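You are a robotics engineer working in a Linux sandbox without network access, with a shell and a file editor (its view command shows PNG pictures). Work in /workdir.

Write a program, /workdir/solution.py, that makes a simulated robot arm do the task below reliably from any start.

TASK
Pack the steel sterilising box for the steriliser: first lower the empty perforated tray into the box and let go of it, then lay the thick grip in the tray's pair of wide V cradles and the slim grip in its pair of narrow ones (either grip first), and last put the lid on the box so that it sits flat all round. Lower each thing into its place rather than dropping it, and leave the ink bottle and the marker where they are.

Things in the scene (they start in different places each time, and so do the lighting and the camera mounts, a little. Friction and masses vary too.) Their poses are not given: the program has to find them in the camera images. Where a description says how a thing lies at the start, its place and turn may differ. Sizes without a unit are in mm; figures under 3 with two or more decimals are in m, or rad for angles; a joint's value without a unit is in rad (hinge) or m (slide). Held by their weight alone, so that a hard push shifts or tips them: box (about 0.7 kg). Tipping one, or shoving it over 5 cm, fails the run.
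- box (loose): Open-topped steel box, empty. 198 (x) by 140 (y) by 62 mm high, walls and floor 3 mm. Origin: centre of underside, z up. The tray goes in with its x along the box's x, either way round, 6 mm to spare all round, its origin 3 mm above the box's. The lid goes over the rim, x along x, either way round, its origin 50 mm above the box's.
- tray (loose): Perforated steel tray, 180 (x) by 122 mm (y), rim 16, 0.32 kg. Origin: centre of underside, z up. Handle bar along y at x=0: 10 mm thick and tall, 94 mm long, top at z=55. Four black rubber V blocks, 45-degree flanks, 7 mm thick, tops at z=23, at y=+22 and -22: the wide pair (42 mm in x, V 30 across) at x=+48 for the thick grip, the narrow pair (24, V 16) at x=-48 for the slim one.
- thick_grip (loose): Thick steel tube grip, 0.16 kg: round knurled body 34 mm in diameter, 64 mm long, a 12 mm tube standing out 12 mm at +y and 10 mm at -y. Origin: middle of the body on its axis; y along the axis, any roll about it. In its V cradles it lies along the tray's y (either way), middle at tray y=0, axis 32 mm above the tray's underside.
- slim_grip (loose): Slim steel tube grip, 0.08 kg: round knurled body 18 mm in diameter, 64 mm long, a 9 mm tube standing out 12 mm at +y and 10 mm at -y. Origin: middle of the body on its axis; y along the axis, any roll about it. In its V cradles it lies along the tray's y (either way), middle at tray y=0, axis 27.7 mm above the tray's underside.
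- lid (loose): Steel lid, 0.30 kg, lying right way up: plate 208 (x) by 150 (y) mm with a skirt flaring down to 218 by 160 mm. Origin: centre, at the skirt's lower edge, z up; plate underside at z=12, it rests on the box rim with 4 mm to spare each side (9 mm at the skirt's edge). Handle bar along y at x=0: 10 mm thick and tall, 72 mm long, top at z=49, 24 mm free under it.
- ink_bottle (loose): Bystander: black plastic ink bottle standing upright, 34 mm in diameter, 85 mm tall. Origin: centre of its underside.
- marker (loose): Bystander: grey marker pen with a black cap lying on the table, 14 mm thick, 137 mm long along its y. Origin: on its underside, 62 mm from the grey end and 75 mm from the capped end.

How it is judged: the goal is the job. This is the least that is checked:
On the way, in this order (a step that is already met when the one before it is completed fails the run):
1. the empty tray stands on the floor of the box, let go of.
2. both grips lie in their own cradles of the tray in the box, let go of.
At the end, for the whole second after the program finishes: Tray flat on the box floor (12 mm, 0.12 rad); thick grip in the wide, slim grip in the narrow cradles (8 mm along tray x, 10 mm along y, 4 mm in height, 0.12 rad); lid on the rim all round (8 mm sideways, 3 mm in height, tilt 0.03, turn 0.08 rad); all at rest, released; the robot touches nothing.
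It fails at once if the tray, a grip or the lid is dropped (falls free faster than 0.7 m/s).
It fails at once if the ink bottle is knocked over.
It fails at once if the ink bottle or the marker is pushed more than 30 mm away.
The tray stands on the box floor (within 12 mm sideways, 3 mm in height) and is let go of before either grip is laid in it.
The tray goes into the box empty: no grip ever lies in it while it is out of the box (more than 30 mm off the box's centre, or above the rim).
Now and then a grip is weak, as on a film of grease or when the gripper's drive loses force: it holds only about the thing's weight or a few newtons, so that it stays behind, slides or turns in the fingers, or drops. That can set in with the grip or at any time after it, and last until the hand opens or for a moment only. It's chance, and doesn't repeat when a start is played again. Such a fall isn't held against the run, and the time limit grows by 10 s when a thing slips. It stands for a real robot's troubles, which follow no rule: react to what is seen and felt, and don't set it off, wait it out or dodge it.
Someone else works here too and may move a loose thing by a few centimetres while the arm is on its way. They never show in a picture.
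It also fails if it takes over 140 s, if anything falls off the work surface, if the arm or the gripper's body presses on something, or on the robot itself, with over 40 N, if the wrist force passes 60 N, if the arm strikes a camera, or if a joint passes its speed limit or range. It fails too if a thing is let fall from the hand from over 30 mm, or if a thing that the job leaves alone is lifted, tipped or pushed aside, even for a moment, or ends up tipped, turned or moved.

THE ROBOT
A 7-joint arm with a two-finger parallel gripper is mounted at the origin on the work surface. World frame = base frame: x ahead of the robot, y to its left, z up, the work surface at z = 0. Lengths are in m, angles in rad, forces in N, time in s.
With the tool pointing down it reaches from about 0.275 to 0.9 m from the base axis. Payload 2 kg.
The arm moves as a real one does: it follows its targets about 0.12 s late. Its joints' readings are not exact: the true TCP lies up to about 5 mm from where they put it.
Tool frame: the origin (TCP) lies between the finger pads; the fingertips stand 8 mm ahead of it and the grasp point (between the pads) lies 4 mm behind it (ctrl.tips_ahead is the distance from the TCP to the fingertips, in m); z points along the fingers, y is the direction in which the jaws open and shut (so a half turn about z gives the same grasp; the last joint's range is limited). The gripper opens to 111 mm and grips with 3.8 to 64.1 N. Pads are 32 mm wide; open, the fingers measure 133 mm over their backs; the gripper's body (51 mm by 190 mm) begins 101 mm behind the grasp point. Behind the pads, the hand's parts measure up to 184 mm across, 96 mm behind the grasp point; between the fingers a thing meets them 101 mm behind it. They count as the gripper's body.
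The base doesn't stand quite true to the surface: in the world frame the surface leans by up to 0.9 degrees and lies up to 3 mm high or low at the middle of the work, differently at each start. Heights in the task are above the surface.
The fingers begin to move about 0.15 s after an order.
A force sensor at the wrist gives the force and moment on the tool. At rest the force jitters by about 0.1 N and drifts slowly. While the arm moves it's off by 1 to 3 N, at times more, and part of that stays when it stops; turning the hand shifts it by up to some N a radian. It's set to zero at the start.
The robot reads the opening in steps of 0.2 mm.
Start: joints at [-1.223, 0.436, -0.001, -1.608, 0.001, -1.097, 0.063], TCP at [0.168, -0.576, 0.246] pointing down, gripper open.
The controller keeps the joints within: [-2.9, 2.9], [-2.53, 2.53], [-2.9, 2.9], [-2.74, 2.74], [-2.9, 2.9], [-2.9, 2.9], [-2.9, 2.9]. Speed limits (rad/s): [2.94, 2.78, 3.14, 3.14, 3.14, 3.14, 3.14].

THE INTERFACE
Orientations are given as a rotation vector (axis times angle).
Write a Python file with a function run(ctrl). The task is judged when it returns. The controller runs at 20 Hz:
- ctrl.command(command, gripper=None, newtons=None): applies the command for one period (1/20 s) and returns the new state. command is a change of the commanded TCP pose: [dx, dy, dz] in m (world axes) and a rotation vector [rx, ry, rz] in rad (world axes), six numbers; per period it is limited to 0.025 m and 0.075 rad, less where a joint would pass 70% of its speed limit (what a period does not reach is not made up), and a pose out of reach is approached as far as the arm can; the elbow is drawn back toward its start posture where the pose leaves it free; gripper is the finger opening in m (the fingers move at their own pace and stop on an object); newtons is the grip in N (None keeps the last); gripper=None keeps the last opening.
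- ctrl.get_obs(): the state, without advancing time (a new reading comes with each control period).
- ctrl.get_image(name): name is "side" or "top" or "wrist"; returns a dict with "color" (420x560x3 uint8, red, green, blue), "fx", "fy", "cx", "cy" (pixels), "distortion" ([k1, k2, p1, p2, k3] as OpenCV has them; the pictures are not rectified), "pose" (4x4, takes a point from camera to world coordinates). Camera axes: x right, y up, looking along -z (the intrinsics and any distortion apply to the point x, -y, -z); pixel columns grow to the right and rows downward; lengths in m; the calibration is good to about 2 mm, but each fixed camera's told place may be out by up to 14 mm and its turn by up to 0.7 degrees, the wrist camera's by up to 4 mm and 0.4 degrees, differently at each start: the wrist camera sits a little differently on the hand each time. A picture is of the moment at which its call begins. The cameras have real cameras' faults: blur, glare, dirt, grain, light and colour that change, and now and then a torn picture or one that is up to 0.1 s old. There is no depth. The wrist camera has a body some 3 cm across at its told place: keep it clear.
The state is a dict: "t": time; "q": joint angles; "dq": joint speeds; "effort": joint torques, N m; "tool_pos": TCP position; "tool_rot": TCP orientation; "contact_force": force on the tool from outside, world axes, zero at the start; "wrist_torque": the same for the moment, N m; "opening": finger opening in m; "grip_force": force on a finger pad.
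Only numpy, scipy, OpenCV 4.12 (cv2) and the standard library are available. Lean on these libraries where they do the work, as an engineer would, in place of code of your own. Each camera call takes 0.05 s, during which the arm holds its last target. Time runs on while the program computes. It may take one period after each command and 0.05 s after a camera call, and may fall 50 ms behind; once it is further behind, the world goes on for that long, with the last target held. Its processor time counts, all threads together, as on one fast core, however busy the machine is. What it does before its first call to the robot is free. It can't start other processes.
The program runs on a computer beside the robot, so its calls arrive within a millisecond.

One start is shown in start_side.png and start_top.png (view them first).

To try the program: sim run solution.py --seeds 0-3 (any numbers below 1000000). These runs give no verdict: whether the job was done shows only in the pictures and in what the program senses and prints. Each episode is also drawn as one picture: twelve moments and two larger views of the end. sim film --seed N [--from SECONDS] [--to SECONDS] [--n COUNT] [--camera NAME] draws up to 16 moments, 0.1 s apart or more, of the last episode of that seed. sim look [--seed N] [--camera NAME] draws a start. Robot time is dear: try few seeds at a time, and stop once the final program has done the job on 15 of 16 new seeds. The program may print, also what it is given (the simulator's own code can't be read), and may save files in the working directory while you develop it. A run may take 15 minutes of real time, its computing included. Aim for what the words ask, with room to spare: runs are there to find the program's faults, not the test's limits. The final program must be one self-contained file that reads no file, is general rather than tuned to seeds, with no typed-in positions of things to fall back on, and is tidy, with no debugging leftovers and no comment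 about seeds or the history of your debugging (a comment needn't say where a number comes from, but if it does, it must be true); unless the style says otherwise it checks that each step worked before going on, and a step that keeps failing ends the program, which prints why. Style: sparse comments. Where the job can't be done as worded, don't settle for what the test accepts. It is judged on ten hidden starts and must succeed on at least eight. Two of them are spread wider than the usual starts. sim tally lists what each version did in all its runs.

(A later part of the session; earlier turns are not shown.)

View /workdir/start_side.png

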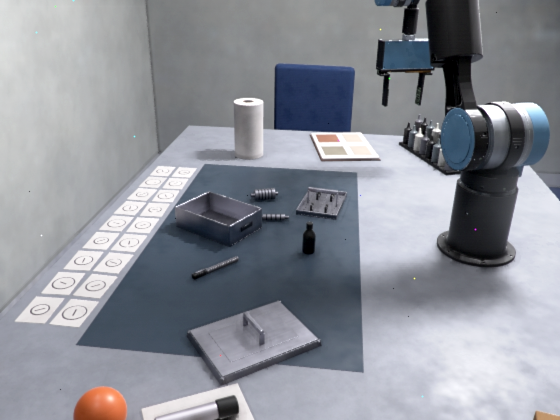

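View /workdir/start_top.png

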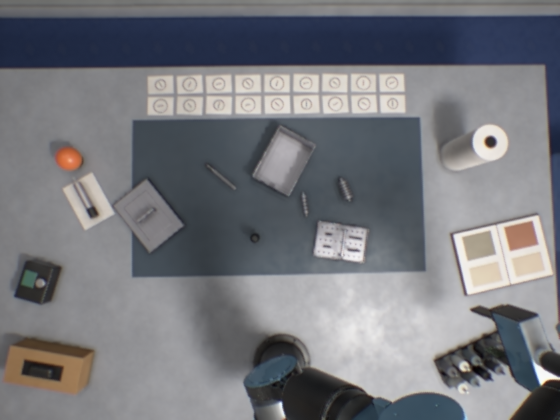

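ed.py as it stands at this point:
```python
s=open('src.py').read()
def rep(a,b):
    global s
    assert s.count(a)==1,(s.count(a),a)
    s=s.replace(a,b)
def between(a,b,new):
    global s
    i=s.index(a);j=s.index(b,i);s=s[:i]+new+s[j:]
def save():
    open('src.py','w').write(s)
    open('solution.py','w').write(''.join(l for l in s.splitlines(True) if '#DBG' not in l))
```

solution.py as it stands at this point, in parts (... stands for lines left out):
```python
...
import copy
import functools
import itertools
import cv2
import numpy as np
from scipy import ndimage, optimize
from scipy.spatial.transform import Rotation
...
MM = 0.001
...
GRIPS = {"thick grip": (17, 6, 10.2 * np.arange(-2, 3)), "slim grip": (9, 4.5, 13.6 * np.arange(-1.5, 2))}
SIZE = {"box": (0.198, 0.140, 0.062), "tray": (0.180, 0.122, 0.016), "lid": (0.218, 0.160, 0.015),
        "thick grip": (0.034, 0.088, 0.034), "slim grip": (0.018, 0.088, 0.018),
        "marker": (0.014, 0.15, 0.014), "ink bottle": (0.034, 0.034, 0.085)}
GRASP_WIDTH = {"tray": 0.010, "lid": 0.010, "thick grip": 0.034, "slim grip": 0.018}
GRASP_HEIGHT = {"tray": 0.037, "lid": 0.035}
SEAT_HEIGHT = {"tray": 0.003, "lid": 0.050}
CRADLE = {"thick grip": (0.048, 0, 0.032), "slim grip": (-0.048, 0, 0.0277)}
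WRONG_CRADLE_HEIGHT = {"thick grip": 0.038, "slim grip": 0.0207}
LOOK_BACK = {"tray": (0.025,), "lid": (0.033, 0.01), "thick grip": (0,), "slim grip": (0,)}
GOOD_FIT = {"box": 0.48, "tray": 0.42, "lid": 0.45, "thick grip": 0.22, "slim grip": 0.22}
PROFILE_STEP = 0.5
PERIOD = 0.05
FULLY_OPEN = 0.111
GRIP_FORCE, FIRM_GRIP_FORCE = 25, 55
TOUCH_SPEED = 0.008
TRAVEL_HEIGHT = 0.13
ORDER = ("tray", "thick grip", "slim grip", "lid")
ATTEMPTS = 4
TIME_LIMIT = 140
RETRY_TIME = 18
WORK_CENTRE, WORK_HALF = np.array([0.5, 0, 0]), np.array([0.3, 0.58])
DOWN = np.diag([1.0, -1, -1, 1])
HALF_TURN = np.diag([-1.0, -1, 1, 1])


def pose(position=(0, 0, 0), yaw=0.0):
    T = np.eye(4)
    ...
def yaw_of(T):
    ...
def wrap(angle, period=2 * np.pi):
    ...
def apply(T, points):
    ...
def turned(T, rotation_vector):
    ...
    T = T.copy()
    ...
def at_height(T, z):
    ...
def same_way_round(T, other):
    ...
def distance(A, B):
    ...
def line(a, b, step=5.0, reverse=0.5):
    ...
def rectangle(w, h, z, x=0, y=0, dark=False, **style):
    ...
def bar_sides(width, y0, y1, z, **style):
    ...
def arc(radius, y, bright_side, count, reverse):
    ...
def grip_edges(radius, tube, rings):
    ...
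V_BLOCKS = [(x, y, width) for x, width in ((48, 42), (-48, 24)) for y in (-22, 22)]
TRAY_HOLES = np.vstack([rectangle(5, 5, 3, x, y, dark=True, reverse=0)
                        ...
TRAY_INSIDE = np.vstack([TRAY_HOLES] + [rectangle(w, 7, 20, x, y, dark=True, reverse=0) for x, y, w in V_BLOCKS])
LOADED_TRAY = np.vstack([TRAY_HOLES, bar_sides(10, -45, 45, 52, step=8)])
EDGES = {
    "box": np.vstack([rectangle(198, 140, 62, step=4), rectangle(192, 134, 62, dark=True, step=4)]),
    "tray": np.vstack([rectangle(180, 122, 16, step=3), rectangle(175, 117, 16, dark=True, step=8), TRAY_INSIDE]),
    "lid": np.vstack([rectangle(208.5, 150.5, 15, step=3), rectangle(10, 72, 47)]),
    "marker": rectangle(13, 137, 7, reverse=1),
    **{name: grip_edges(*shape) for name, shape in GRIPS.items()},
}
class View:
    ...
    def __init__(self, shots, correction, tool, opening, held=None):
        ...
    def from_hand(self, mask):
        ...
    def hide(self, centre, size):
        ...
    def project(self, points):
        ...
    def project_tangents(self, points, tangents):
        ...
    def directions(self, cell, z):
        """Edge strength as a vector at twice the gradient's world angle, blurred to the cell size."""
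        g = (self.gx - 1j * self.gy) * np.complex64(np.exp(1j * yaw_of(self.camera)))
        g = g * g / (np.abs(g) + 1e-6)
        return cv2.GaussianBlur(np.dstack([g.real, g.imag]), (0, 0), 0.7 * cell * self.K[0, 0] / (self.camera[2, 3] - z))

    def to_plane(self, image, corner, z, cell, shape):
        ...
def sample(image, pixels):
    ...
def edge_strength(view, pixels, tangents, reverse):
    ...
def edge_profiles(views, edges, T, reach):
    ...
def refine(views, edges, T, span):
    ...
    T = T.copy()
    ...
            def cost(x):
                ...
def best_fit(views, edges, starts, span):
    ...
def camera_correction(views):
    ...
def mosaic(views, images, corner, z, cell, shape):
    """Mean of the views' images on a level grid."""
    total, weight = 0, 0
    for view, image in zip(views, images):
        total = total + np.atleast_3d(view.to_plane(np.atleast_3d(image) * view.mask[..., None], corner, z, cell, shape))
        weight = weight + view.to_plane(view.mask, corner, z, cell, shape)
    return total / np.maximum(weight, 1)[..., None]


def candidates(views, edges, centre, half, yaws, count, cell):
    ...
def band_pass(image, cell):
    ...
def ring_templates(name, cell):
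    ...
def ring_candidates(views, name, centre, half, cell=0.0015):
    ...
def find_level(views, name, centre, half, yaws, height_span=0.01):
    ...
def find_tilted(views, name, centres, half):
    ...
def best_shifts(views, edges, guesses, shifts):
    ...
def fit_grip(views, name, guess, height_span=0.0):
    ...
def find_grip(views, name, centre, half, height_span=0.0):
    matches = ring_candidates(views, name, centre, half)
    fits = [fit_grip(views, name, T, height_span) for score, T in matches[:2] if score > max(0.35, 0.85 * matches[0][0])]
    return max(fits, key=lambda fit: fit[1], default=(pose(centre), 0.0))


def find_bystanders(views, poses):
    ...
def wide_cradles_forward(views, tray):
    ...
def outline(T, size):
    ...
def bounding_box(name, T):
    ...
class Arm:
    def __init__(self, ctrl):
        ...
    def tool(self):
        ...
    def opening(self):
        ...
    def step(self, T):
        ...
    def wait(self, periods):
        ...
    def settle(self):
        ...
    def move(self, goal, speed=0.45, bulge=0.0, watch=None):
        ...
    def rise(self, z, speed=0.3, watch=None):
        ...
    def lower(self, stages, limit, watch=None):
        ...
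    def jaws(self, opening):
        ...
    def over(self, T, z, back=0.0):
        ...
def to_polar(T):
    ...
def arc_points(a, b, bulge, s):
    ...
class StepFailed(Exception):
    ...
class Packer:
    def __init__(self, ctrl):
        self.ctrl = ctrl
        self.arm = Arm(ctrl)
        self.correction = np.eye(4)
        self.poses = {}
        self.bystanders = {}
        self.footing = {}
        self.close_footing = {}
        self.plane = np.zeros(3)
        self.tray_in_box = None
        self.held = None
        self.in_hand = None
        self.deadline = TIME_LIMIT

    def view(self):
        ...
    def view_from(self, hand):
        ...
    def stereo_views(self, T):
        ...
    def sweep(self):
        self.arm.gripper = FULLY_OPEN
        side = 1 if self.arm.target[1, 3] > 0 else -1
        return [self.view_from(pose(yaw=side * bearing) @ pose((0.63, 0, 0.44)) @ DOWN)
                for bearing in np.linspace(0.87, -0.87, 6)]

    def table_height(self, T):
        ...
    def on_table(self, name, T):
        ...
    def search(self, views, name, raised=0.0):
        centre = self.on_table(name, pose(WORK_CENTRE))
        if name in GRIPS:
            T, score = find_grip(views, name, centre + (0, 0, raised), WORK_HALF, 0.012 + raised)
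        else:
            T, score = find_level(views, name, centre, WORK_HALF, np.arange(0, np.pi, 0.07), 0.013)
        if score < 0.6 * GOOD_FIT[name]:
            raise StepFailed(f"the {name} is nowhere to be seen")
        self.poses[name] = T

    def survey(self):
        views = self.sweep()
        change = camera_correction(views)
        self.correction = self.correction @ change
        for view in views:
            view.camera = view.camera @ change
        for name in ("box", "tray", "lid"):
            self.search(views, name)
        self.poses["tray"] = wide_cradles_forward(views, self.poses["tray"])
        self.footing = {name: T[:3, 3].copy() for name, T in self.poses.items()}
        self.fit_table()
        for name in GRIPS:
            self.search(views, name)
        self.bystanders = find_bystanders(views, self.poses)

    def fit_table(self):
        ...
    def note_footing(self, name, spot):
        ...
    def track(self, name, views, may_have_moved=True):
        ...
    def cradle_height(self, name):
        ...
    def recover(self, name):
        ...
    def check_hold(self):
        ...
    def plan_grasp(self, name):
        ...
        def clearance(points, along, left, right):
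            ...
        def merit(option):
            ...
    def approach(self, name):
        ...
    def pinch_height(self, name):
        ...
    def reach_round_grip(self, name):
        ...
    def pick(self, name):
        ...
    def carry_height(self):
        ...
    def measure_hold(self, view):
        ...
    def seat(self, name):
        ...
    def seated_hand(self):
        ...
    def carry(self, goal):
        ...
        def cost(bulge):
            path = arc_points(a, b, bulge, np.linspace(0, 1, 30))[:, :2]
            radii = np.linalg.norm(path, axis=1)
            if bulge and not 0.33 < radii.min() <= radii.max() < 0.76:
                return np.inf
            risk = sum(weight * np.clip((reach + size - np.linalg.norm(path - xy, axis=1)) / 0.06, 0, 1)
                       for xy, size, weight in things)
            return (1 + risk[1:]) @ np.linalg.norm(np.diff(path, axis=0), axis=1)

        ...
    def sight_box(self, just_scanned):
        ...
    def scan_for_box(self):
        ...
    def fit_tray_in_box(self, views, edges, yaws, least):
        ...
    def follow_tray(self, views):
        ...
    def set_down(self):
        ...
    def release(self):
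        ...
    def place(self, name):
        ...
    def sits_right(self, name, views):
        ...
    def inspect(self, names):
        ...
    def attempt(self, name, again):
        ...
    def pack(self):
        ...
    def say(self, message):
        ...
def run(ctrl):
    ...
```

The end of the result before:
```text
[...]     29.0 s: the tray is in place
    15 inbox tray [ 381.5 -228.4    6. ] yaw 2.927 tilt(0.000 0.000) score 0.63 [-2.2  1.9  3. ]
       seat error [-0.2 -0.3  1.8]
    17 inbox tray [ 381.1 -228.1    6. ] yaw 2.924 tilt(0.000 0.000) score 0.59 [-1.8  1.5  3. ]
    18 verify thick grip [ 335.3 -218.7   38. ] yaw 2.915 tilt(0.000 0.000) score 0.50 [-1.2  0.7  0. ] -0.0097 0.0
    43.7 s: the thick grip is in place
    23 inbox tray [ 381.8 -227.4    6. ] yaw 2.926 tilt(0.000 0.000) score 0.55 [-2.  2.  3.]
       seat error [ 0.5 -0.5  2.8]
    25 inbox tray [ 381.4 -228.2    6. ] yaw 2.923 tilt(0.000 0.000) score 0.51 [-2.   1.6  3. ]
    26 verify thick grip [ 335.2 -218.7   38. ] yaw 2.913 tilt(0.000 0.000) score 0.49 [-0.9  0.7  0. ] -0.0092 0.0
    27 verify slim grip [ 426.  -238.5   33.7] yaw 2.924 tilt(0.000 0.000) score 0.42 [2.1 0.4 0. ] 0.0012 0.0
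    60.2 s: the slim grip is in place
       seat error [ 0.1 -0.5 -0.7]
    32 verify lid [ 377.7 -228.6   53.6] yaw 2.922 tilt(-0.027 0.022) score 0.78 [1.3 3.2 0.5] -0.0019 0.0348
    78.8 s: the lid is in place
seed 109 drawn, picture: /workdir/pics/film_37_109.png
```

```bash
cd /workdir; python3 - <<'E'
from ed import *
rep('np.array([0.5, 0, 0]), np.array([0.3, 0.58])','np.array([0.49, 0, 0]), np.array([0.32, 0.6])')
rep('''        return [self.view_from(pose(yaw=side * bearing) @ pose((0.63, 0, 0.44)) @ DOWN)''','''        radius = next(self.sweep_radii)
        return [self.view_from(pose(yaw=side * bearing) @ pose((radius, 0, 0.44)) @ DOWN)''')
rep('''        self.poses = {}
''','''        self.sweep_radii = itertools.cycle((0.63, 0.66, 0.54))
        self.poses = {}
''')
rep('''            if bulge and not 0.33 < radii.min() <= radii.max() < 0.76:''','''            if bulge and (radii.min() < 0.33 or radii[1:-1].max() > max(0.72, a[0], b[0])):''')
rep('if score < 0.6 * GOOD_FIT[name]:','if score < GOOD_FIT[name] * (1 if name == "box" else 0.7):')
rep('''    def survey(self):
''','''    def survey(self):
        try:
            self.survey_once()
        except StepFailed as failure:
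            self.say(failure)
            self.poses.clear()
            self.survey_once()

    def survey_once(self):
''')
save()
E
awk 'length>120{print FILENAME": "FNR": "length}' solution.py; python3 -m pyflakes solution.py; sed -n '1,45p;425,2000p' solution.py
```

```text
solution.py: 192: 121
solution.py: 293: 121
solution.py: 411: 121
solution.py: 526: 123
solution.py: 818: 129
solution.py: 841: 122
solution.py: 872: 121
solution.py: 920: 128
solution.py: 931: 123
"""Pack the sterilising box: tray, both grips, lid.

Things are found by fitting 3-D edge models to wrist pictures. Poses are 4x4 matrices.
"""
import copy
import functools
import itertools

import cv2
import numpy as np
from scipy import ndimage, optimize
from scipy.spatial.transform import Rotation

cv2.setNumThreads(1)
MM = 0.001

# Body radius, tube radius and places of the dark rings, in mm.
GRIPS = {"thick grip": (17, 6, 10.2 * np.arange(-2, 3)), "slim grip": (9, 4.5, 13.6 * np.arange(-1.5, 2))}
SIZE = {"box": (0.198, 0.140, 0.062), "tray": (0.180, 0.122, 0.016), "lid": (0.218, 0.160, 0.015),
        "thick grip": (0.034, 0.088, 0.034), "slim grip": (0.018, 0.088, 0.018),
        "marker": (0.014, 0.15, 0.014), "ink bottle": (0.034, 0.034, 0.085)}
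GRASP_WIDTH = {"tray": 0.010, "lid": 0.010, "thick grip": 0.034, "slim grip": 0.018}
GRASP_HEIGHT = {"tray": 0.037, "lid": 0.035}
SEAT_HEIGHT = {"tray": 0.003, "lid": 0.050}
CRADLE = {"thick grip": (0.048, 0, 0.032), "slim grip": (-0.048, 0, 0.0277)}
WRONG_CRADLE_HEIGHT = {"thick grip": 0.038, "slim grip": 0.0207}
LOOK_BACK = {"tray": (0.025,), "lid": (0.033, 0.01), "thick grip": (0,), "slim grip": (0,)}
GOOD_FIT = {"box": 0.48, "tray": 0.42, "lid": 0.45, "thick grip": 0.22, "slim grip": 0.22}

PROFILE_STEP = 0.5
PERIOD = 0.05
FULLY_OPEN = 0.111
GRIP_FORCE, FIRM_GRIP_FORCE = 25, 55
TOUCH_SPEED = 0.008
TRAVEL_HEIGHT = 0.13
ORDER = ("tray", "thick grip", "slim grip", "lid")
ATTEMPTS = 4
TIME_LIMIT = 140
RETRY_TIME = 18
WORK_CENTRE, WORK_HALF = np.array([0.49, 0, 0]), np.array([0.32, 0.6])
DOWN = np.diag([1.0, -1, -1, 1])
HALF_TURN = np.diag([-1.0, -1, 1, 1])


def pose(position=(0, 0, 0), yaw=0.0):
    darkest = cv2.minMaxLoc(cv2.GaussianBlur(mosaic(views, contrast, corner, 0.045, cell, shape), (0, 0), 3))[2]
    return {"marker": marker, "ink bottle": pose((*(corner + np.multiply(darkest, cell)), 0))}


def wide_cradles_forward(views, tray):
    """The tray pose, turned if need be so that the longer black blocks are at +x."""
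    ends = np.array([(48 + dx, y, 21) for dx in (-18, -15, 15, 18) for y in (-23, -21, 21, 23)]) * MM
    evidence = 0.0
    for view in views:
        pixels = np.array([view.project(apply(T, ends)) for T in (tray, tray @ HALF_TURN)])
        grey = np.log(sample(view.grey, pixels) + 10)
        evidence += ((grey[1] - grey[0]) * sample(view.mask, pixels).prod(0)).sum()
    return tray if evidence >= 0 else tray @ HALF_TURN


def outline(T, size):
    return apply(T, rectangle(size[0] / MM, size[1] / MM, 0, step=2)[:, :3])


def bounding_box(name, T):
    return T @ pose((0, 0, 0 if name in GRIPS else SIZE[name][2] / 2)), SIZE[name]


# ---------------------------------------------------------------- motion

class Arm:
    def __init__(self, ctrl):
        self.ctrl = ctrl
        self.obs = ctrl.get_obs()
        self.target = self.tool
        self.gripper = FULLY_OPEN
        self.newtons = GRIP_FORCE

    @property
    def tool(self):
        return turned(pose(self.obs["tool_pos"]), self.obs["tool_rot"])

    @property
    def opening(self):
        return self.obs["opening"]

    def step(self, T):
        shift = T[:3, 3] - self.target[:3, 3]
        turn = Rotation.from_matrix(T[:3, :3] @ self.target[:3, :3].T).as_rotvec()
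        shift *= 0.025 / max(np.linalg.norm(shift), 0.025)
        turn *= 0.075 / max(np.linalg.norm(turn), 0.075)
        self.obs = self.ctrl.command(np.r_[shift, turn], gripper=self.gripper, newtons=self.newtons)
        self.target = turned(pose(shift) @ self.target, turn @ self.target[:3, :3])

    def wait(self, periods):
        """Hold still; returns the mean force on the tool."""
        forces = []
        for _ in range(periods):
            self.step(self.target)
            forces.append(self.obs["contact_force"])
        return np.mean(forces, 0)

    def settle(self):
        self.wait(4)
        for _ in range(16):
            before = self.tool
            self.wait(1)
            if distance(before, self.tool) < 0.0005 and distance(self.tool, self.target) < 0.003:
                return
        if distance(self.tool, self.target) > 0.005:
            self.target = self.tool

    def move(self, goal, speed=0.45, bulge=0.0, watch=None):
        """Swing round the base to goal; bulge widens or narrows the arc."""
        a, b = to_polar(self.target), to_polar(goal)
        length = np.linalg.norm(np.diff(arc_points(a, b, bulge, np.linspace(0, 1, 21)), axis=0), axis=1).sum()
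        turn = max(abs(b[3] - a[3]), abs(b[1] + b[3] - a[1] - a[3])) + np.linalg.norm(b[4:] - a[4:])
        seconds = max(1.6 * length / speed, 1.6 * turn / 1.3, 2 * np.sqrt(length), np.sqrt(turn), 0.1)
        for s in 0.5 - 0.5 * np.cos(np.linspace(0, np.pi, int(seconds / PERIOD) + 2)[1:]):
            p = a + s * (b - a)
            self.step(turned(pose(arc_points(a, b, bulge, s), p[1] + p[3]) @ DOWN, p[4:]))
            if watch:
                watch()

    def rise(self, z, speed=0.3, watch=None):
        if z > self.target[2, 3] + 0.002:
            self.move(at_height(self.target, z), speed, watch=watch)

    def lower(self, stages, limit, watch=None):
        """Go straight down through stages of (height, speed); stops, returning True, on a force over limit."""
        forces = [self.wait(3)] * 8
        travel, arrived = 0.0, 0
        while arrived < 3:
            z = self.target[2, 3]
            allowed = max(z - stages[-1][0], 0)
            arrived += allowed < 1e-5
            top = z
            for height, speed in stages:
                if height < z:
                    allowed = min(allowed, speed * PERIOD + 0.2 * (z - top))
                    top = height
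            travel = min(travel + 0.0007, allowed)
            self.step(pose((0, 0, -travel)) @ self.target)
            # The sensor wanders as the arm moves, so a touch is a rise over its recent readings.
            forces.append(self.obs["contact_force"])
            rise, total = forces[-1] - np.median(forces[-16:-2], 0), forces[-1] - forces[0]
            if rise[2] > limit + (2.5 if travel > 1.2 * TOUCH_SPEED * PERIOD else 0) or np.linalg.norm(total) > limit + 10:
                self.step(at_height(self.target, self.tool[2, 3] + 0.0004))
                self.wait(2)
                return True
            if watch:
                watch()
        return False

    def jaws(self, opening):
        """Move the fingers and wait until they stop."""
        self.gripper, self.newtons = opening, GRIP_FORCE
        self.wait(5)
        for _ in range(20):
            before = self.opening
            self.wait(2)
            if abs(self.opening - before) < 0.0003:
                return

    def over(self, T, z, back=0.0):
        """Hand pose at height z with the jaws across the y axis of T, the handier way round."""
        options = [pose((*T[:2, 3], z), yaw_of(T) + side * np.pi / 2) @ DOWN @ pose((-back, 0, 0)) for side in (-1, 1)]
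        twist = to_polar(self.target)[3]
        return min((H for H in options if abs(to_polar(H)[3]) < 2.3),
                   key=lambda H: abs(to_polar(H)[3] - twist) + 0.6 * abs(to_polar(H)[3]))


def to_polar(T):
    """Radius, bearing, height, wrist twist and the tilt (three numbers) of a hand pose."""
    x, y, z = T[:3, 3]
    tilt = Rotation.from_matrix((pose(yaw=yaw_of(T)) @ DOWN)[:3, :3].T @ T[:3, :3]).as_rotvec()
    return np.r_[np.hypot(x, y), np.arctan2(y, x), z, wrap(yaw_of(T) - np.arctan2(y, x)), tilt]


def arc_points(a, b, bulge, s):
    radius, bearing, z = (a[i] + s * (b[i] - a[i]) for i in range(3))
    radius = radius + bulge * np.sin(np.pi * s)
    return np.stack([radius * np.cos(bearing), radius * np.sin(bearing), z], -1)


# ---------------------------------------------------------------- the job

class StepFailed(Exception):
    pass


class Packer:
    def __init__(self, ctrl):
        self.ctrl = ctrl
        self.arm = Arm(ctrl)
        self.correction = np.eye(4)
        self.sweep_radii = itertools.cycle((0.63, 0.66, 0.54))
        self.poses = {}
        self.bystanders = {}
        self.footing = {}
        self.close_footing = {}
        self.plane = np.zeros(3)
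        self.tray_in_box = None
        self.held = None
        self.in_hand = None
        self.deadline = TIME_LIMIT

    def view(self):
        self.arm.settle()
        shots = [self.ctrl.get_image("wrist") for _ in range(3)]
        tool = self.arm.tool
        held = bounding_box(self.held, tool @ self.in_hand) if self.held else None
        self.arm.obs = self.ctrl.get_obs()
        return View(shots, self.correction, tool, self.arm.opening, held)

    def view_from(self, hand):
        self.arm.rise(min(hand[2, 3], TRAVEL_HEIGHT), watch=self.check_hold)
        self.arm.move(hand, watch=self.check_hold)
        return self.view()

    def stereo_views(self, T):
        hand = self.arm.over(T, 0.27, back=0.03)
        return [self.view_from(hand @ pose((0, y, 0))) for y in (-0.04, 0.04)]

    def sweep(self):
        self.arm.gripper = FULLY_OPEN
        side = 1 if self.arm.target[1, 3] > 0 else -1
        radius = next(self.sweep_radii)
        return [self.view_from(pose(yaw=side * bearing) @ pose((radius, 0, 0.44)) @ DOWN)
                for bearing in np.linspace(0.87, -0.87, 6)]

    def table_height(self, T):
        return self.plane @ np.r_[T[:2, 3] - WORK_CENTRE[:2], 1]

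    def on_table(self, name, T):
        return np.r_[T[:2, 3], self.table_height(T) + (SIZE[name][2] / 2 if name in GRIPS else 0)]

    def search(self, views, name, raised=0.0):
        centre = self.on_table(name, pose(WORK_CENTRE))
        if name in GRIPS:
            T, score = find_grip(views, name, centre + (0, 0, raised), WORK_HALF, 0.012 + raised)
        else:
            T, score = find_level(views, name, centre, WORK_HALF, np.arange(0, np.pi, 0.07), 0.013)
        if score < GOOD_FIT[name] * (1 if name == "box" else 0.7):
            raise StepFailed(f"the {name} is nowhere to be seen")
        self.poses[name] = T

    def survey(self):
        try:
            self.survey_once()
        except StepFailed as failure:
            self.say(failure)
            self.poses.clear()
            self.survey_once()

    def survey_once(self):
        views = self.sweep()
        change = camera_correction(views)
        self.correction = self.correction @ change
        for view in views:
            view.camera = view.camera @ change
        for name in ("box", "tray", "lid"):
            self.search(views, name)
        self.poses["tray"] = wide_cradles_forward(views, self.poses["tray"])
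        self.footing = {name: T[:3, 3].copy() for name, T in self.poses.items()}
        self.fit_table()
        for name in GRIPS:
            self.search(views, name)
        self.bystanders = find_bystanders(views, self.poses)

    def fit_table(self):
        """Plane through the spots where things stood; those seen only from afar share an unknown offset."""
        spots = [(p, 1, 0.4) for p in self.footing.values()] + [(p, 0, 1) for p in self.close_footing.values()]
        rows = np.array([weight * np.r_[p[:2] - WORK_CENTRE[:2], 1, far, p[2]] for p, far, weight in spots])
        rows = np.r_[rows, np.diag([0.08, 0.08, 0, 0.1, 0])]
        self.plane = np.linalg.lstsq(rows[:, :4], rows[:, 4])[0][:3]

    def note_footing(self, name, spot):
        if name not in self.close_footing and abs(spot[2] - self.table_height(pose(spot))) < 0.011:
            self.close_footing[name] = np.array(spot)
            self.fit_table()

    def track(self, name, views, may_have_moved=True):
        """Update a thing's pose, allowing for its having been moved; False if it isn't seen."""
        last = self.poses[name]
        in_shadow = self.held in ("tray", "lid")
        if name in GRIPS:
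            T, score = fit_grip(views, name, last)
            moved, moved_score = find_grip(views, name, last[:3, 3], 0.07)
        else:
            height_span = 0 if name == "box" and name in self.close_footing else 0.01
            T, score = refine(views, EDGES[name], last, (0.008, 0.008, height_span, 0, 0, 0.005 if in_shadow else 0.05))
            yaws = yaw_of(last) + np.arange(-10, 11) * 0.06
            moved, moved_score = find_level(views, name, last[:3, 3], 0.07, yaws, height_span)
        if may_have_moved and moved_score > score + (0.02 if name in GRIPS else 0.04 if in_shadow else 0.06):
            T, score = moved, moved_score
        seen = score >= GOOD_FIT[name] * (0.7 if in_shadow else 1)
        if seen:
            self.poses[name] = same_way_round(T, last)
        return seen

    def cradle_height(self, name):
        """Height of a grip's axis if it lies in either pair of cradles, else None."""
        tray = self.poses["box"] @ self.tray_in_box
        T = np.linalg.inv(tray) @ self.poses[name]
        if abs(abs(T[0, 3]) - 0.048) > 0.007 or abs(T[1, 3]) > 0.025 or abs(wrap(yaw_of(T), np.pi)) > 0.25:
            return None
        own = T[0, 3] * CRADLE[name][0] > 0
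        return tray[2, 3] + (CRADLE[name][2] if own else WRONG_CRADLE_HEIGHT[name])

    def recover(self, name):
        """Find a thing that may have fallen: near where it was last, or else anywhere."""
        self.arm.gripper = FULLY_OPEN
        views = self.stereo_views(self.poses[name])
        centre = self.on_table(name, self.poses[name])
        if name in GRIPS:
            T, score = find_grip(views, name, centre + (0, 0, 0.015), 0.2, 0.03)
        else:
            T, score = find_tilted(views, name, [centre + (0, 0, z) for z in (0, 0.03, 0.06)], 0.12)
        if score >= GOOD_FIT[name]:
            self.poses[name] = T
        else:
            views = self.sweep()
            self.search(views, name, raised=0.012)
        if name == "tray":
            self.poses[name] = wide_cradles_forward(views, self.poses[name])
        elif name in GRIPS and (z := self.cradle_height(name)):
            self.poses[name][2, 3] = z

    def check_hold(self):
        if self.held and self.arm.opening < 0.6 * GRASP_WIDTH[self.held]:
            name, self.held = self.held, None
            self.poses[name] = self.arm.tool @ self.in_hand
            self.deadline += 10
            raise StepFailed(f"the {name} slipped from the fingers")
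        if self.held and self.arm.obs["grip_force"] < 0.8 * GRIP_FORCE:
            self.arm.newtons = FIRM_GRIP_FORCE

    def plan_grasp(self, name):
        """Hand pose and opening; beside an obstacle a grip is taken with less play or off its middle."""
        T = self.poses[name]
        level = self.arm.over(T, T[2, 3])
        if name not in GRIPS:
            return same_way_round(T @ pose((0, 0, GRASP_HEIGHT[name]), np.pi / 2) @ DOWN, level), 0.04
        to_hand = np.linalg.inv(level)
        tray = to_hand @ self.poses["box"] @ self.tray_in_box
        handle = outline(tray, (0.010, 0.094))
        blocks = np.vstack([outline(tray @ pose((x * MM, y * MM, 0)), (w * MM, 0.007)) for x, y, w in V_BLOCKS])
        others = {**self.bystanders, "box": self.poses["box"], "lid": self.poses["lid"]}
        obstacles = np.vstack([handle, outline(to_hand @ self.poses["box"], (0.192, 0.134))]
                              + [outline(to_hand @ P, SIZE[other]) for other, P in others.items()])

        def clearance(points, along, left, right):
            across = np.maximum(-points[:, 1] - left, points[:, 1] - right) - GRASP_WIDTH[name] / 2 - 0.011
            return min(np.maximum(abs(points[:, 0] - along) - 0.017, across).min(), 0.004)

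        def merit(option):
            along, left, right = option
            return 10 * clearance(obstacles, *option) + 4 * clearance(blocks, *option) + left + right - 0.5 * abs(along)

        plays = (0.01, 0.006, 0.003)
        along, left, right = max(itertools.product(np.arange(-20, 21) * MM, plays, plays), key=merit)
        if clearance(handle, along, left, right) < -0.014 and T[2, 3] < self.table_height(T) + 0.05:
            raise StepFailed(f"the {name} is caught under the tray's handle")
        return level @ pose((along, (right - left) / 2, 0)), GRASP_WIDTH[name] + left + right

    def approach(self, name):
        """Close in on a thing until a last look from just above finds it where it was expected."""
        arm = self.arm
        for _ in range(4):
            grasp, opening = self.plan_grasp(name)
            arm.gripper = 0.09
            if not self.track(name, [self.view_from(at_height(grasp, max(TRAVEL_HEIGHT, grasp[2, 3] + 0.1)))]):
                raise StepFailed(f"the {name} is not where it was")
            expected = self.poses[name]
            grasp, opening = self.plan_grasp(name)
            arm.gripper = opening
            arm.move(at_height(grasp, arm.target[2, 3]))
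            arm.move(at_height(grasp, max(grasp[2, 3] + 0.05, self.table_height(grasp) + 0.085)))
            if self.track(name, [self.view()]) and distance(self.poses[name], expected) < 0.008:
                grasp, opening = self.plan_grasp(name)
                arm.gripper = opening
                arm.move(at_height(grasp, arm.target[2, 3]))
                return grasp
        raise StepFailed(f"the {name} does not keep still")

    def pinch_height(self, name):
        """TCP height on a grip at which the fingertips will end about level with the V blocks' tops."""
        return self.poses[name][2, 3] + self.ctrl.tips_ahead - (CRADLE[name][2] - 0.0215)

    def reach_round_grip(self, name):
        """Feel for the surface under a grip, then rise to the pinch height."""
        arm, T, radius = self.arm, self.poses[name], SIZE[name][2] / 2
        touch = T[2, 3] - radius + self.ctrl.tips_ahead
        by_box = np.all(abs(apply(np.linalg.inv(self.poses["box"]), T[:3, 3])[:2]) < (0.135, 0.106))
        if arm.lower([(touch + 2 * radius + 0.004, 0.025 if by_box else 0.08), (touch + 0.007, 0.03),
                      (touch - 0.008, TOUCH_SPEED)], 4):
            if arm.tool[2, 3] > touch + 0.012:
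                raise StepFailed(f"the fingers met something above the {name}")
            floor = arm.tool[2, 3] - self.ctrl.tips_ahead
            if not by_box:
                self.note_footing(name, np.r_[T[:2, 3], floor])
            self.poses[name] = at_height(T, floor + radius)
        arm.move(at_height(arm.target, self.pinch_height(name)))

    def pick(self, name):
        arm = self.arm
        z = self.approach(name)[2, 3]
        if name not in GRIPS:
            self.note_footing(name, self.poses[name][:3, 3])
            if arm.lower([(z + 0.028, 0.06), (z, 0.03)], 6):
                raise StepFailed(f"the fingers met something by the {name}'s handle")
        elif self.cradle_height(name):
            z = self.pinch_height(name)
            arm.lower([(z + 0.006, 0.03), (z + 0.001, TOUCH_SPEED)], 4)
            if arm.tool[2, 3] > z + 0.006:
                raise StepFailed(f"the fingers met something above the {name}")
        else:
            self.reach_round_grip(name)
        arm.jaws(0.0)
        if abs(arm.opening - GRASP_WIDTH[name]) > 0.003:
            raise StepFailed(f"the fingers did not close on the {name}")
        # The jaws centre the thing and square it to themselves.
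        seen = np.linalg.inv(arm.tool) @ self.poses[name]
        self.in_hand = same_way_round(pose((seen[0, 3], 0, seen[2, 3]), np.pi / 2) @ DOWN, seen)
        self.held = name
        arm.rise(self.carry_height(), 0.2, self.check_hold)

    def carry_height(self):
        return TRAVEL_HEIGHT + (0.005 if self.held in GRIPS else 0.03)

    def measure_hold(self, view):
        """See how the load sits in the fingers; it may have slid or swung about the jaws' axis."""
        self.check_hold()
        name, views = self.held, [view.from_hand(view.hand_mask)]
        T, score = refine(views, EDGES[name], self.in_hand, (0.003, 0.001, 0 if name in GRIPS else 0.002, 0, 0, 0.01))
        if score < (0.42 if name in GRIPS else 0.55):
            slides = (0,) if name in GRIPS else np.arange(-1, 4) * 0.006
            starts = [turned(pose((0, 0, z)), (0, pitch, 0)) @ self.in_hand for z in slides for pitch in np.arange(-3, 4) * 0.16]
            slid, slid_score = best_fit(views, EDGES[name], starts, (0.003, 0.002, 0.003, 0.03, 0.1, 0.02))
            if slid_score > score + (0.15 if name in GRIPS else 0.08):
                T, score = slid, slid_score
        if score >= GOOD_FIT[name]:
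            self.in_hand = T

    def seat(self, name):
        """Where a thing belongs."""
        box = self.poses["box"]
        if name in GRIPS:
            return box @ self.tray_in_box @ pose(CRADLE[name])
        return box @ pose((0, 0, SEAT_HEIGHT[name]))

    def seated_hand(self):
        seat = self.seat(self.held)
        return same_way_round(seat, self.arm.over(seat, 0) @ self.in_hand) @ np.linalg.inv(self.in_hand)

    def carry(self, goal):
        """Take the arc that keeps the load least over the other things, above all the bystanders."""
        a, b = to_polar(self.arm.target), to_polar(goal)
        reach = np.hypot(*SIZE[self.held][:2]) / 2
        things = [(T[:2, 3], 0.06, 4) for T in self.bystanders.values()]
        things += [(T[:2, 3], max(SIZE[name]) / 2, 1) for name, T in self.poses.items() if name not in (self.held, "box")]

        def cost(bulge):
            path = arc_points(a, b, bulge, np.linspace(0, 1, 30))[:, :2]
            radii = np.linalg.norm(path, axis=1)
            if bulge and (radii.min() < 0.33 or radii[1:-1].max() > max(0.72, a[0], b[0])):
                return np.inf
            risk = sum(weight * np.clip((reach + size - np.linalg.norm(path - xy, axis=1)) / 0.06, 0, 1)
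                       for xy, size, weight in things)
            return (1 + risk[1:]) @ np.linalg.norm(np.diff(path, axis=0), axis=1)

        self.arm.move(goal, 0.4, min(np.arange(-6, 7) * 0.04, key=cost), self.check_hold)

    def sight_box(self, just_scanned):
        """Check the box's place past the load; the tray and the lid leave only its far side in view."""
        hand = self.arm.over(self.seat(self.held), self.carry_height())
        views = []
        for back in LOOK_BACK[self.held]:
            self.carry(hand @ pose((-back, 0, 0)))
            views.append(self.view())
        self.measure_hold(views[-1])
        last = self.poses["box"]
        if not self.track("box", views, may_have_moved=not just_scanned) or distance(last, self.poses["box"]) > 0.012:
            self.poses["box"] = last
            return False
        if self.held in GRIPS:
            self.follow_tray(views)
        return True

    def scan_for_box(self):
        hand = self.arm.over(self.poses["box"], 0.22)
        offsets = {"tray": (0.02, -0.03, -0.08), "lid": (0.025, 0, -0.025, -0.05, -0.075, -0.1)}.get(self.held, (-0.03,))
        return self.track("box", [self.view_from(hand @ pose((x, 0, 0))) for x in offsets])

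    def fit_tray_in_box(self, views, edges, yaws, least):
        box = self.poses["box"]
        play = np.arange(-7, 8) * MM
        guesses = [box @ pose((0, 0, SEAT_HEIGHT["tray"]), yaw + k * 0.02) for yaw in yaws for k in range(-4, 5)]
        starts = best_shifts(views, edges, guesses, np.array(list(itertools.product(play, play, [0]))))
        T, score = best_fit(views, edges, starts, (0.001, 0.001, 0, 0, 0, 0.015))
        if score >= least:
            self.tray_in_box = np.linalg.inv(box) @ T
        return score >= least

    def follow_tray(self, views):
        """The tray has some play in the box and may have shifted."""
        self.fit_tray_in_box(views, LOADED_TRAY, [np.pi * round(yaw_of(self.tray_in_box) / np.pi)], 0.25)

    def set_down(self):
        """Lower the load into its seat; False if it lands on something higher."""
        arm, hand = self.arm, self.seated_hand()
        z = hand[2, 3]
        rim = z + self.poses["box"][2, 3] + SIZE["box"][2] - self.seat(self.held)[2, 3]
        if self.held in GRIPS:
            rim += SIZE[self.held][2] / 2
        arm.move(at_height(hand, arm.target[2, 3]), watch=self.check_hold)
        inside = 0.02 if self.held == "lid" else 0.05
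        arm.lower([(rim + 0.005, 0.1), (rim - 0.006, 0.02), (z + 0.005, inside), (z - 0.012, TOUCH_SPEED)],
                  2.5 if self.held in GRIPS else 3.5, self.check_hold)
        return arm.tool[2, 3] < z + (0.012 if self.held in GRIPS else 0.007)

    def release(self):
        if self.held:
            self.poses[self.held] = self.arm.tool @ self.in_hand
        if self.held in GRIPS:
            # Fingertips resting on the rubber blocks would drag the tray as they open.
            self.arm.move(pose((0, 0, 0.0008)) @ self.arm.target)
        if self.held or self.arm.obs["grip_force"] > 1:
            self.arm.jaws(min(self.arm.opening + 0.014, FULLY_OPEN))
        self.held = None
        self.arm.rise(max(TRAVEL_HEIGHT, min(self.arm.target[2, 3] + 0.05, 0.2)))

    def place(self, name):
        scanned = False
        for _ in range(4):
            if self.sight_box(scanned) and self.set_down():
                return self.release()
            self.arm.rise(self.carry_height(), 0.15, self.check_hold)
            scanned = self.scan_for_box()
        back = same_way_round(self.poses[name], self.arm.over(self.poses[name], 0) @ self.in_hand) @ np.linalg.inv(self.in_hand)
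        self.carry(at_height(back, self.carry_height()))
        self.arm.lower([(back[2, 3] + 0.01, 0.05), (back[2, 3] - 0.08, 0.015)], 5, self.check_hold)
        raise StepFailed(f"the {name} does not go into its place")

    def sits_right(self, name, views):
        seat = self.seat(name)
        if name == "lid":
            T, score = best_fit(views, EDGES[name], [seat, self.poses[name]], (0.01, 0.01, 0.015, 0.1, 0.1, 0.08))
        else:
            T, score = fit_grip(views, name, seat)
            seated, seated_score = refine(views, EDGES[name], seat @ pose((0, apply(np.linalg.inv(seat), T[:3, 3])[1], 0)),
                                          (0.002, 0.001, 0, 0, 0, 0.01))
            if seated_score > score - 0.05:
                T = seated
        error = np.linalg.inv(seat) @ T
        return (score >= max(GOOD_FIT[name], 0.28) and np.all(abs(error[:3, 3]) < (0.007, 0.007, 0.005))
                and abs(wrap(yaw_of(error), np.pi)) < (0.07 if name == "lid" else 0.12) and error[2, 2] > np.cos(0.05))

    def inspect(self, names):
        """Look into the box; returns those of the named things that lie in their seats."""
        if "lid" in names:
            return {"lid"} if self.sits_right("lid", self.stereo_views(self.poses["box"])) else set()
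        self.arm.gripper = FULLY_OPEN
        views = [self.view_from(self.arm.over(self.poses["box"], 0.17, back=0.02))]
        self.track("box", views)
        if "tray" not in names:
            self.follow_tray(views)
            return {name for name in names if self.sits_right(name, views)}
        box = self.poses["box"]
        if not self.fit_tray_in_box(views, TRAY_INSIDE, (0, np.pi), GOOD_FIT["tray"]):
            return set()
        self.note_footing("box", box[:3, 3])
        self.tray_in_box = np.linalg.inv(box) @ wide_cradles_forward(views, box @ self.tray_in_box)
        return {"tray"}

    def attempt(self, name, again):
        try:
            if again:
                self.recover(name)
            elif name in GRIPS:
                self.poses[name][:3, 3] = self.on_table(name, self.poses[name])
            self.pick(name)
            self.place(name)
        except StepFailed as failure:
            self.say(failure)
            self.release()

    def pack(self):
        packed, attempts = set(), dict.fromkeys(ORDER, 0)
        while name := next((name for name in ORDER if name not in packed), None):
            if attempts[name] == ATTEMPTS:
                raise StepFailed(f"the {name} is not in place after {ATTEMPTS} attempts")
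            if attempts[name] and self.arm.obs["t"] > self.deadline - RETRY_TIME:
                raise StepFailed(f"the {name} is not in place and there is no time to try again")
            self.attempt(name, again=attempts[name] > 0)
            attempts[name] += 1
            if np.linalg.norm((self.poses[name] - self.poses["box"])[:2, 3]) < 0.12:
                # A grip that went astray may have unseated the other.
                doubtful = {name} | (packed & set(GRIPS) if name in GRIPS else set())
                packed = (packed - doubtful) | self.inspect(doubtful)
                self.say(f"the {name} is {'in' if name in packed else 'not in'} place")

    def say(self, message):
        print(f"{self.arm.obs['t']:.1f} s: {message}")


def run(ctrl):
    packer = Packer(ctrl)
    try:
        packer.survey()
        packer.pack()
    except StepFailed as failure:
        packer.say(f"stopped, {failure}")
```

```bash
cd /workdir; python3 - <<'E'
from ed import *
rep('''            arm.gripper = 0.09
''','''            arm.rise(TRAVEL_HEIGHT)
            arm.gripper = 0.09
''')
rep('self.arm.opening < 0.6 * GRASP_WIDTH[self.held]','self.arm.opening < 0.004')
rep('for _ in range(4):\n            if self.sight_box','for _ in range(3):\n            if self.sight_box')
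rep('RETRY_TIME = 18','RETRY_TIME = 20')
rep('''        return cv2.GaussianBlur(np.dstack([g.real, g.imag]), (0, 0), 0.7 * cell * self.K[0, 0] / (self.camera[2, 3] - z))''',
'''        pixels_per_cell = cell * self.K[0, 0] / (self.camera[2, 3] - z)
        return cv2.GaussianBlur(np.dstack([g.real, g.imag]), (0, 0), 0.7 * pixels_per_cell)''')
rep('''        total = total + np.atleast_3d(view.to_plane(np.atleast_3d(image) * view.mask[..., None], corner, z, cell, shape))''',
'''        visible = np.atleast_3d(image) * view.mask[..., None]
        total = total + np.atleast_3d(view.to_plane(visible, corner, z, cell, shape))''')
rep('''height_span) for score, T in matches[:2] if''','''height_span) for score, T in matches[:2]
            if''')
rep('''            if rise[2] > limit + (2.5 if travel > 1.2 * TOUCH_SPEED * PERIOD else 0) or''','''            allowance = 2.5 if travel > 1.2 * TOUCH_SPEED * PERIOD else 0
            if rise[2] > limit + allowance or''')
rep('''@ self.in_hand for z in slides''','''@ self.in_hand
                      for z in slides''')
rep('''self.poses.items() if name not in (self.held''','''self.poses.items()
                   if name not in (self.held''')
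between('        offsets = {"tray"','    def fit_tray_in_box','''        return self.track("box", [self.view_from(hand @ pose((-back, 0, 0))) for back in SCAN_BACK[self.held]])

''')
rep('''GOOD_FIT = {''','''SCAN_BACK = {"tray": (-0.02, 0.03, 0.08), "lid": (-0.025, 0, 0.025, 0.05, 0.075, 0.1),
             "thick grip": (0.03,), "slim grip": (0.03,)}
GOOD_FIT = {''')
rep('LOOK_BACK = {','# How far the hand stands back from the box to see it past each load.\nLOOK_BACK = {')
between('    def seated_hand','    def carry(','''    def hand_for(self, T):
        """Hand pose that puts the load at T, either way round."""
        return same_way_round(T, self.arm.over(T, 0) @ self.in_hand) @ np.linalg.inv(self.in_hand)

''')
rep('self.seated_hand()','self.hand_for(self.seat(self.held))')
between('        back = same_way_round','        self.carry(at_height(back','        back = self.hand_for(self.poses[name])\n')
between('            seated, seated_score =','            if seated_score','''            along = apply(np.linalg.inv(seat), T[:3, 3])[1]
            seated, seated_score = refine(views, EDGES[name], seat @ pose((0, along, 0)), (0.002, 0.001, 0, 0, 0, 0.01))
''')
rep(''' else 0.12) and error[2, 2]''',''' else 0.12)
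                and error[2, 2]''')
rep('''        return (score >= max(GOOD''','''        return (score >= max(GOOD''')
save()
E
awk 'length>120{print FNR": "length}' solution.py; grep -n -E "DBG|log\(|seed" solution.py; md5sum solution.py
time sim run solution.py --seeds 200-203 | tee data/final_a.txt; sim run solution.py --seeds 204-207 | tee data/final_b.txt
```

```text
429:    contrast = [np.log((v.grey + 10) / (cv2.medianBlur(v.grey.astype(np.uint8), 81) + np.float32(10))) for v in views]
441:        grey = np.log(sample(view.grey, pixels) + 10)
a1bd9b81c36f3087ef6d34a2ee03dac2  solution.py
seed 200: ran (80.48 s, 5.78 s of it while the program computed)
  peaks (forces smoothed over 0.04 s; joint_speed as a share of its limit): {'wrist_N': 18.85, 'joint_speed': 0.36}
  printed:
    30.3 s: the tray is in place
    47.4 s: the thick grip is in place
    62.5 s: the slim grip is in place
    79.2 s: the lid is in place
seed 201: ran (78.26 s, 5.26 s of it while the program computed)
  peaks (forces smoothed over 0.04 s; joint_speed as a share of its limit): {'wrist_N': 19.67, 'joint_speed': 0.34}
  printed:
    29.8 s: the tray is in place
    46.0 s: the thick grip is in place
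    60.6 s: the slim grip is in place
    77.0 s: the lid is in place
seed 202: ran (87.81 s, 6.91 s of it while the program computed)
  peaks (forces smoothed over 0.04 s; joint_speed as a share of its limit): {'wrist_N': 18.28, 'joint_speed': 0.28}
  printed:
    33.9 s: the tray is in place
    51.3 s: the thick grip is in place
    69.0 s: the slim grip is in place
    86.5 s: the lid is in place
seed 203: ran (84.31 s, 5.91 s of it while the program computed)
  peaks (forces smoothed over 0.04 s; joint_speed as a share of its limit): {'wrist_N': 17.77, 'joint_speed': 0.27}; upsets: ['tray was moved 23 mm at 15.2 s']
  printed:
    30.7 s: the tray is in place
    49.2 s: the thick grip is in place
    67.2 s: the slim grip is in place
    83.0 s: the lid is in place
seed 200 drawn, picture: /workdir/pics/film_41_200.png
seed 201 drawn, picture: /workdir/pics/film_41_201.png
seed 202 drawn, picture: /workdir/pics/film_41_202.png
seed 203 drawn, picture: /workdir/pics/film_41_203.png
4 run
seed 204: ran (80.38 s, 5.73 s of it while the program computed)
  peaks (forces smoothed over 0.04 s; joint_speed as a share of its limit): {'wrist_N': 34.84, 'joint_speed': 0.25}
  printed:
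    29.4 s: the tray is in place
    44.7 s: the thick grip is in place
    58.9 s: the slim grip is in place
    79.1 s: the lid is in place
seed 205: ran (94.69 s, 7.04 s of it while the program computed)
  peaks (forces smoothed over 0.04 s; joint_speed as a share of its limit): {'wrist_N': 15.99, 'joint_speed': 0.22}; upsets: ['tray was moved 21 mm at 14.5 s']
  printed:
    30.0 s: the tray is in place
    48.0 s: the thick grip is in place
    64.8 s: the slim grip is in place
    72.6 s: the lid slipped from the fingers
    93.4 s: the lid is in place
seed 206: ran (83.4 s, 5.85 s of it while the program computed)
  peaks (forces smoothed over 0.04 s; joint_speed as a share of its limit): {'wrist_N': 18.42, 'joint_speed': 0.21}; upsets: ['tray was moved 22 mm at 14.7 s']
  printed:
    29.1 s: the tray is in place
    45.7 s: the thick grip is in place
    63.5 s: the slim grip is in place
    82.1 s: the lid is in place
seed 207: ran (79.17 s, 5.92 s of it while the program computed)
  peaks (forces smoothed over 0.04 s; joint_speed as a share of its limit): {'wrist_N': 24.66, 'joint_speed': 0.38}; upsets: ['tray was moved 16 mm at 13.7 s']
  printed:
    30.1 s: the tray is in place
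    45.9 s: the thick grip is in place
    62.5 s: the slim grip is in place
    77.9 s: the lid is in place
seed 204 drawn, picture: /workdir/pics/film_45_204.png
seed 205 drawn, picture: /workdir/pics/film_45_205.png
seed 206 drawn, picture: /workdir/pics/film_45_206.png
seed 207 drawn, picture: /workdir/pics/film_45_207.png
4 run

real	1m10.689s
user	0m0.026s
sys	0m0.000s
```

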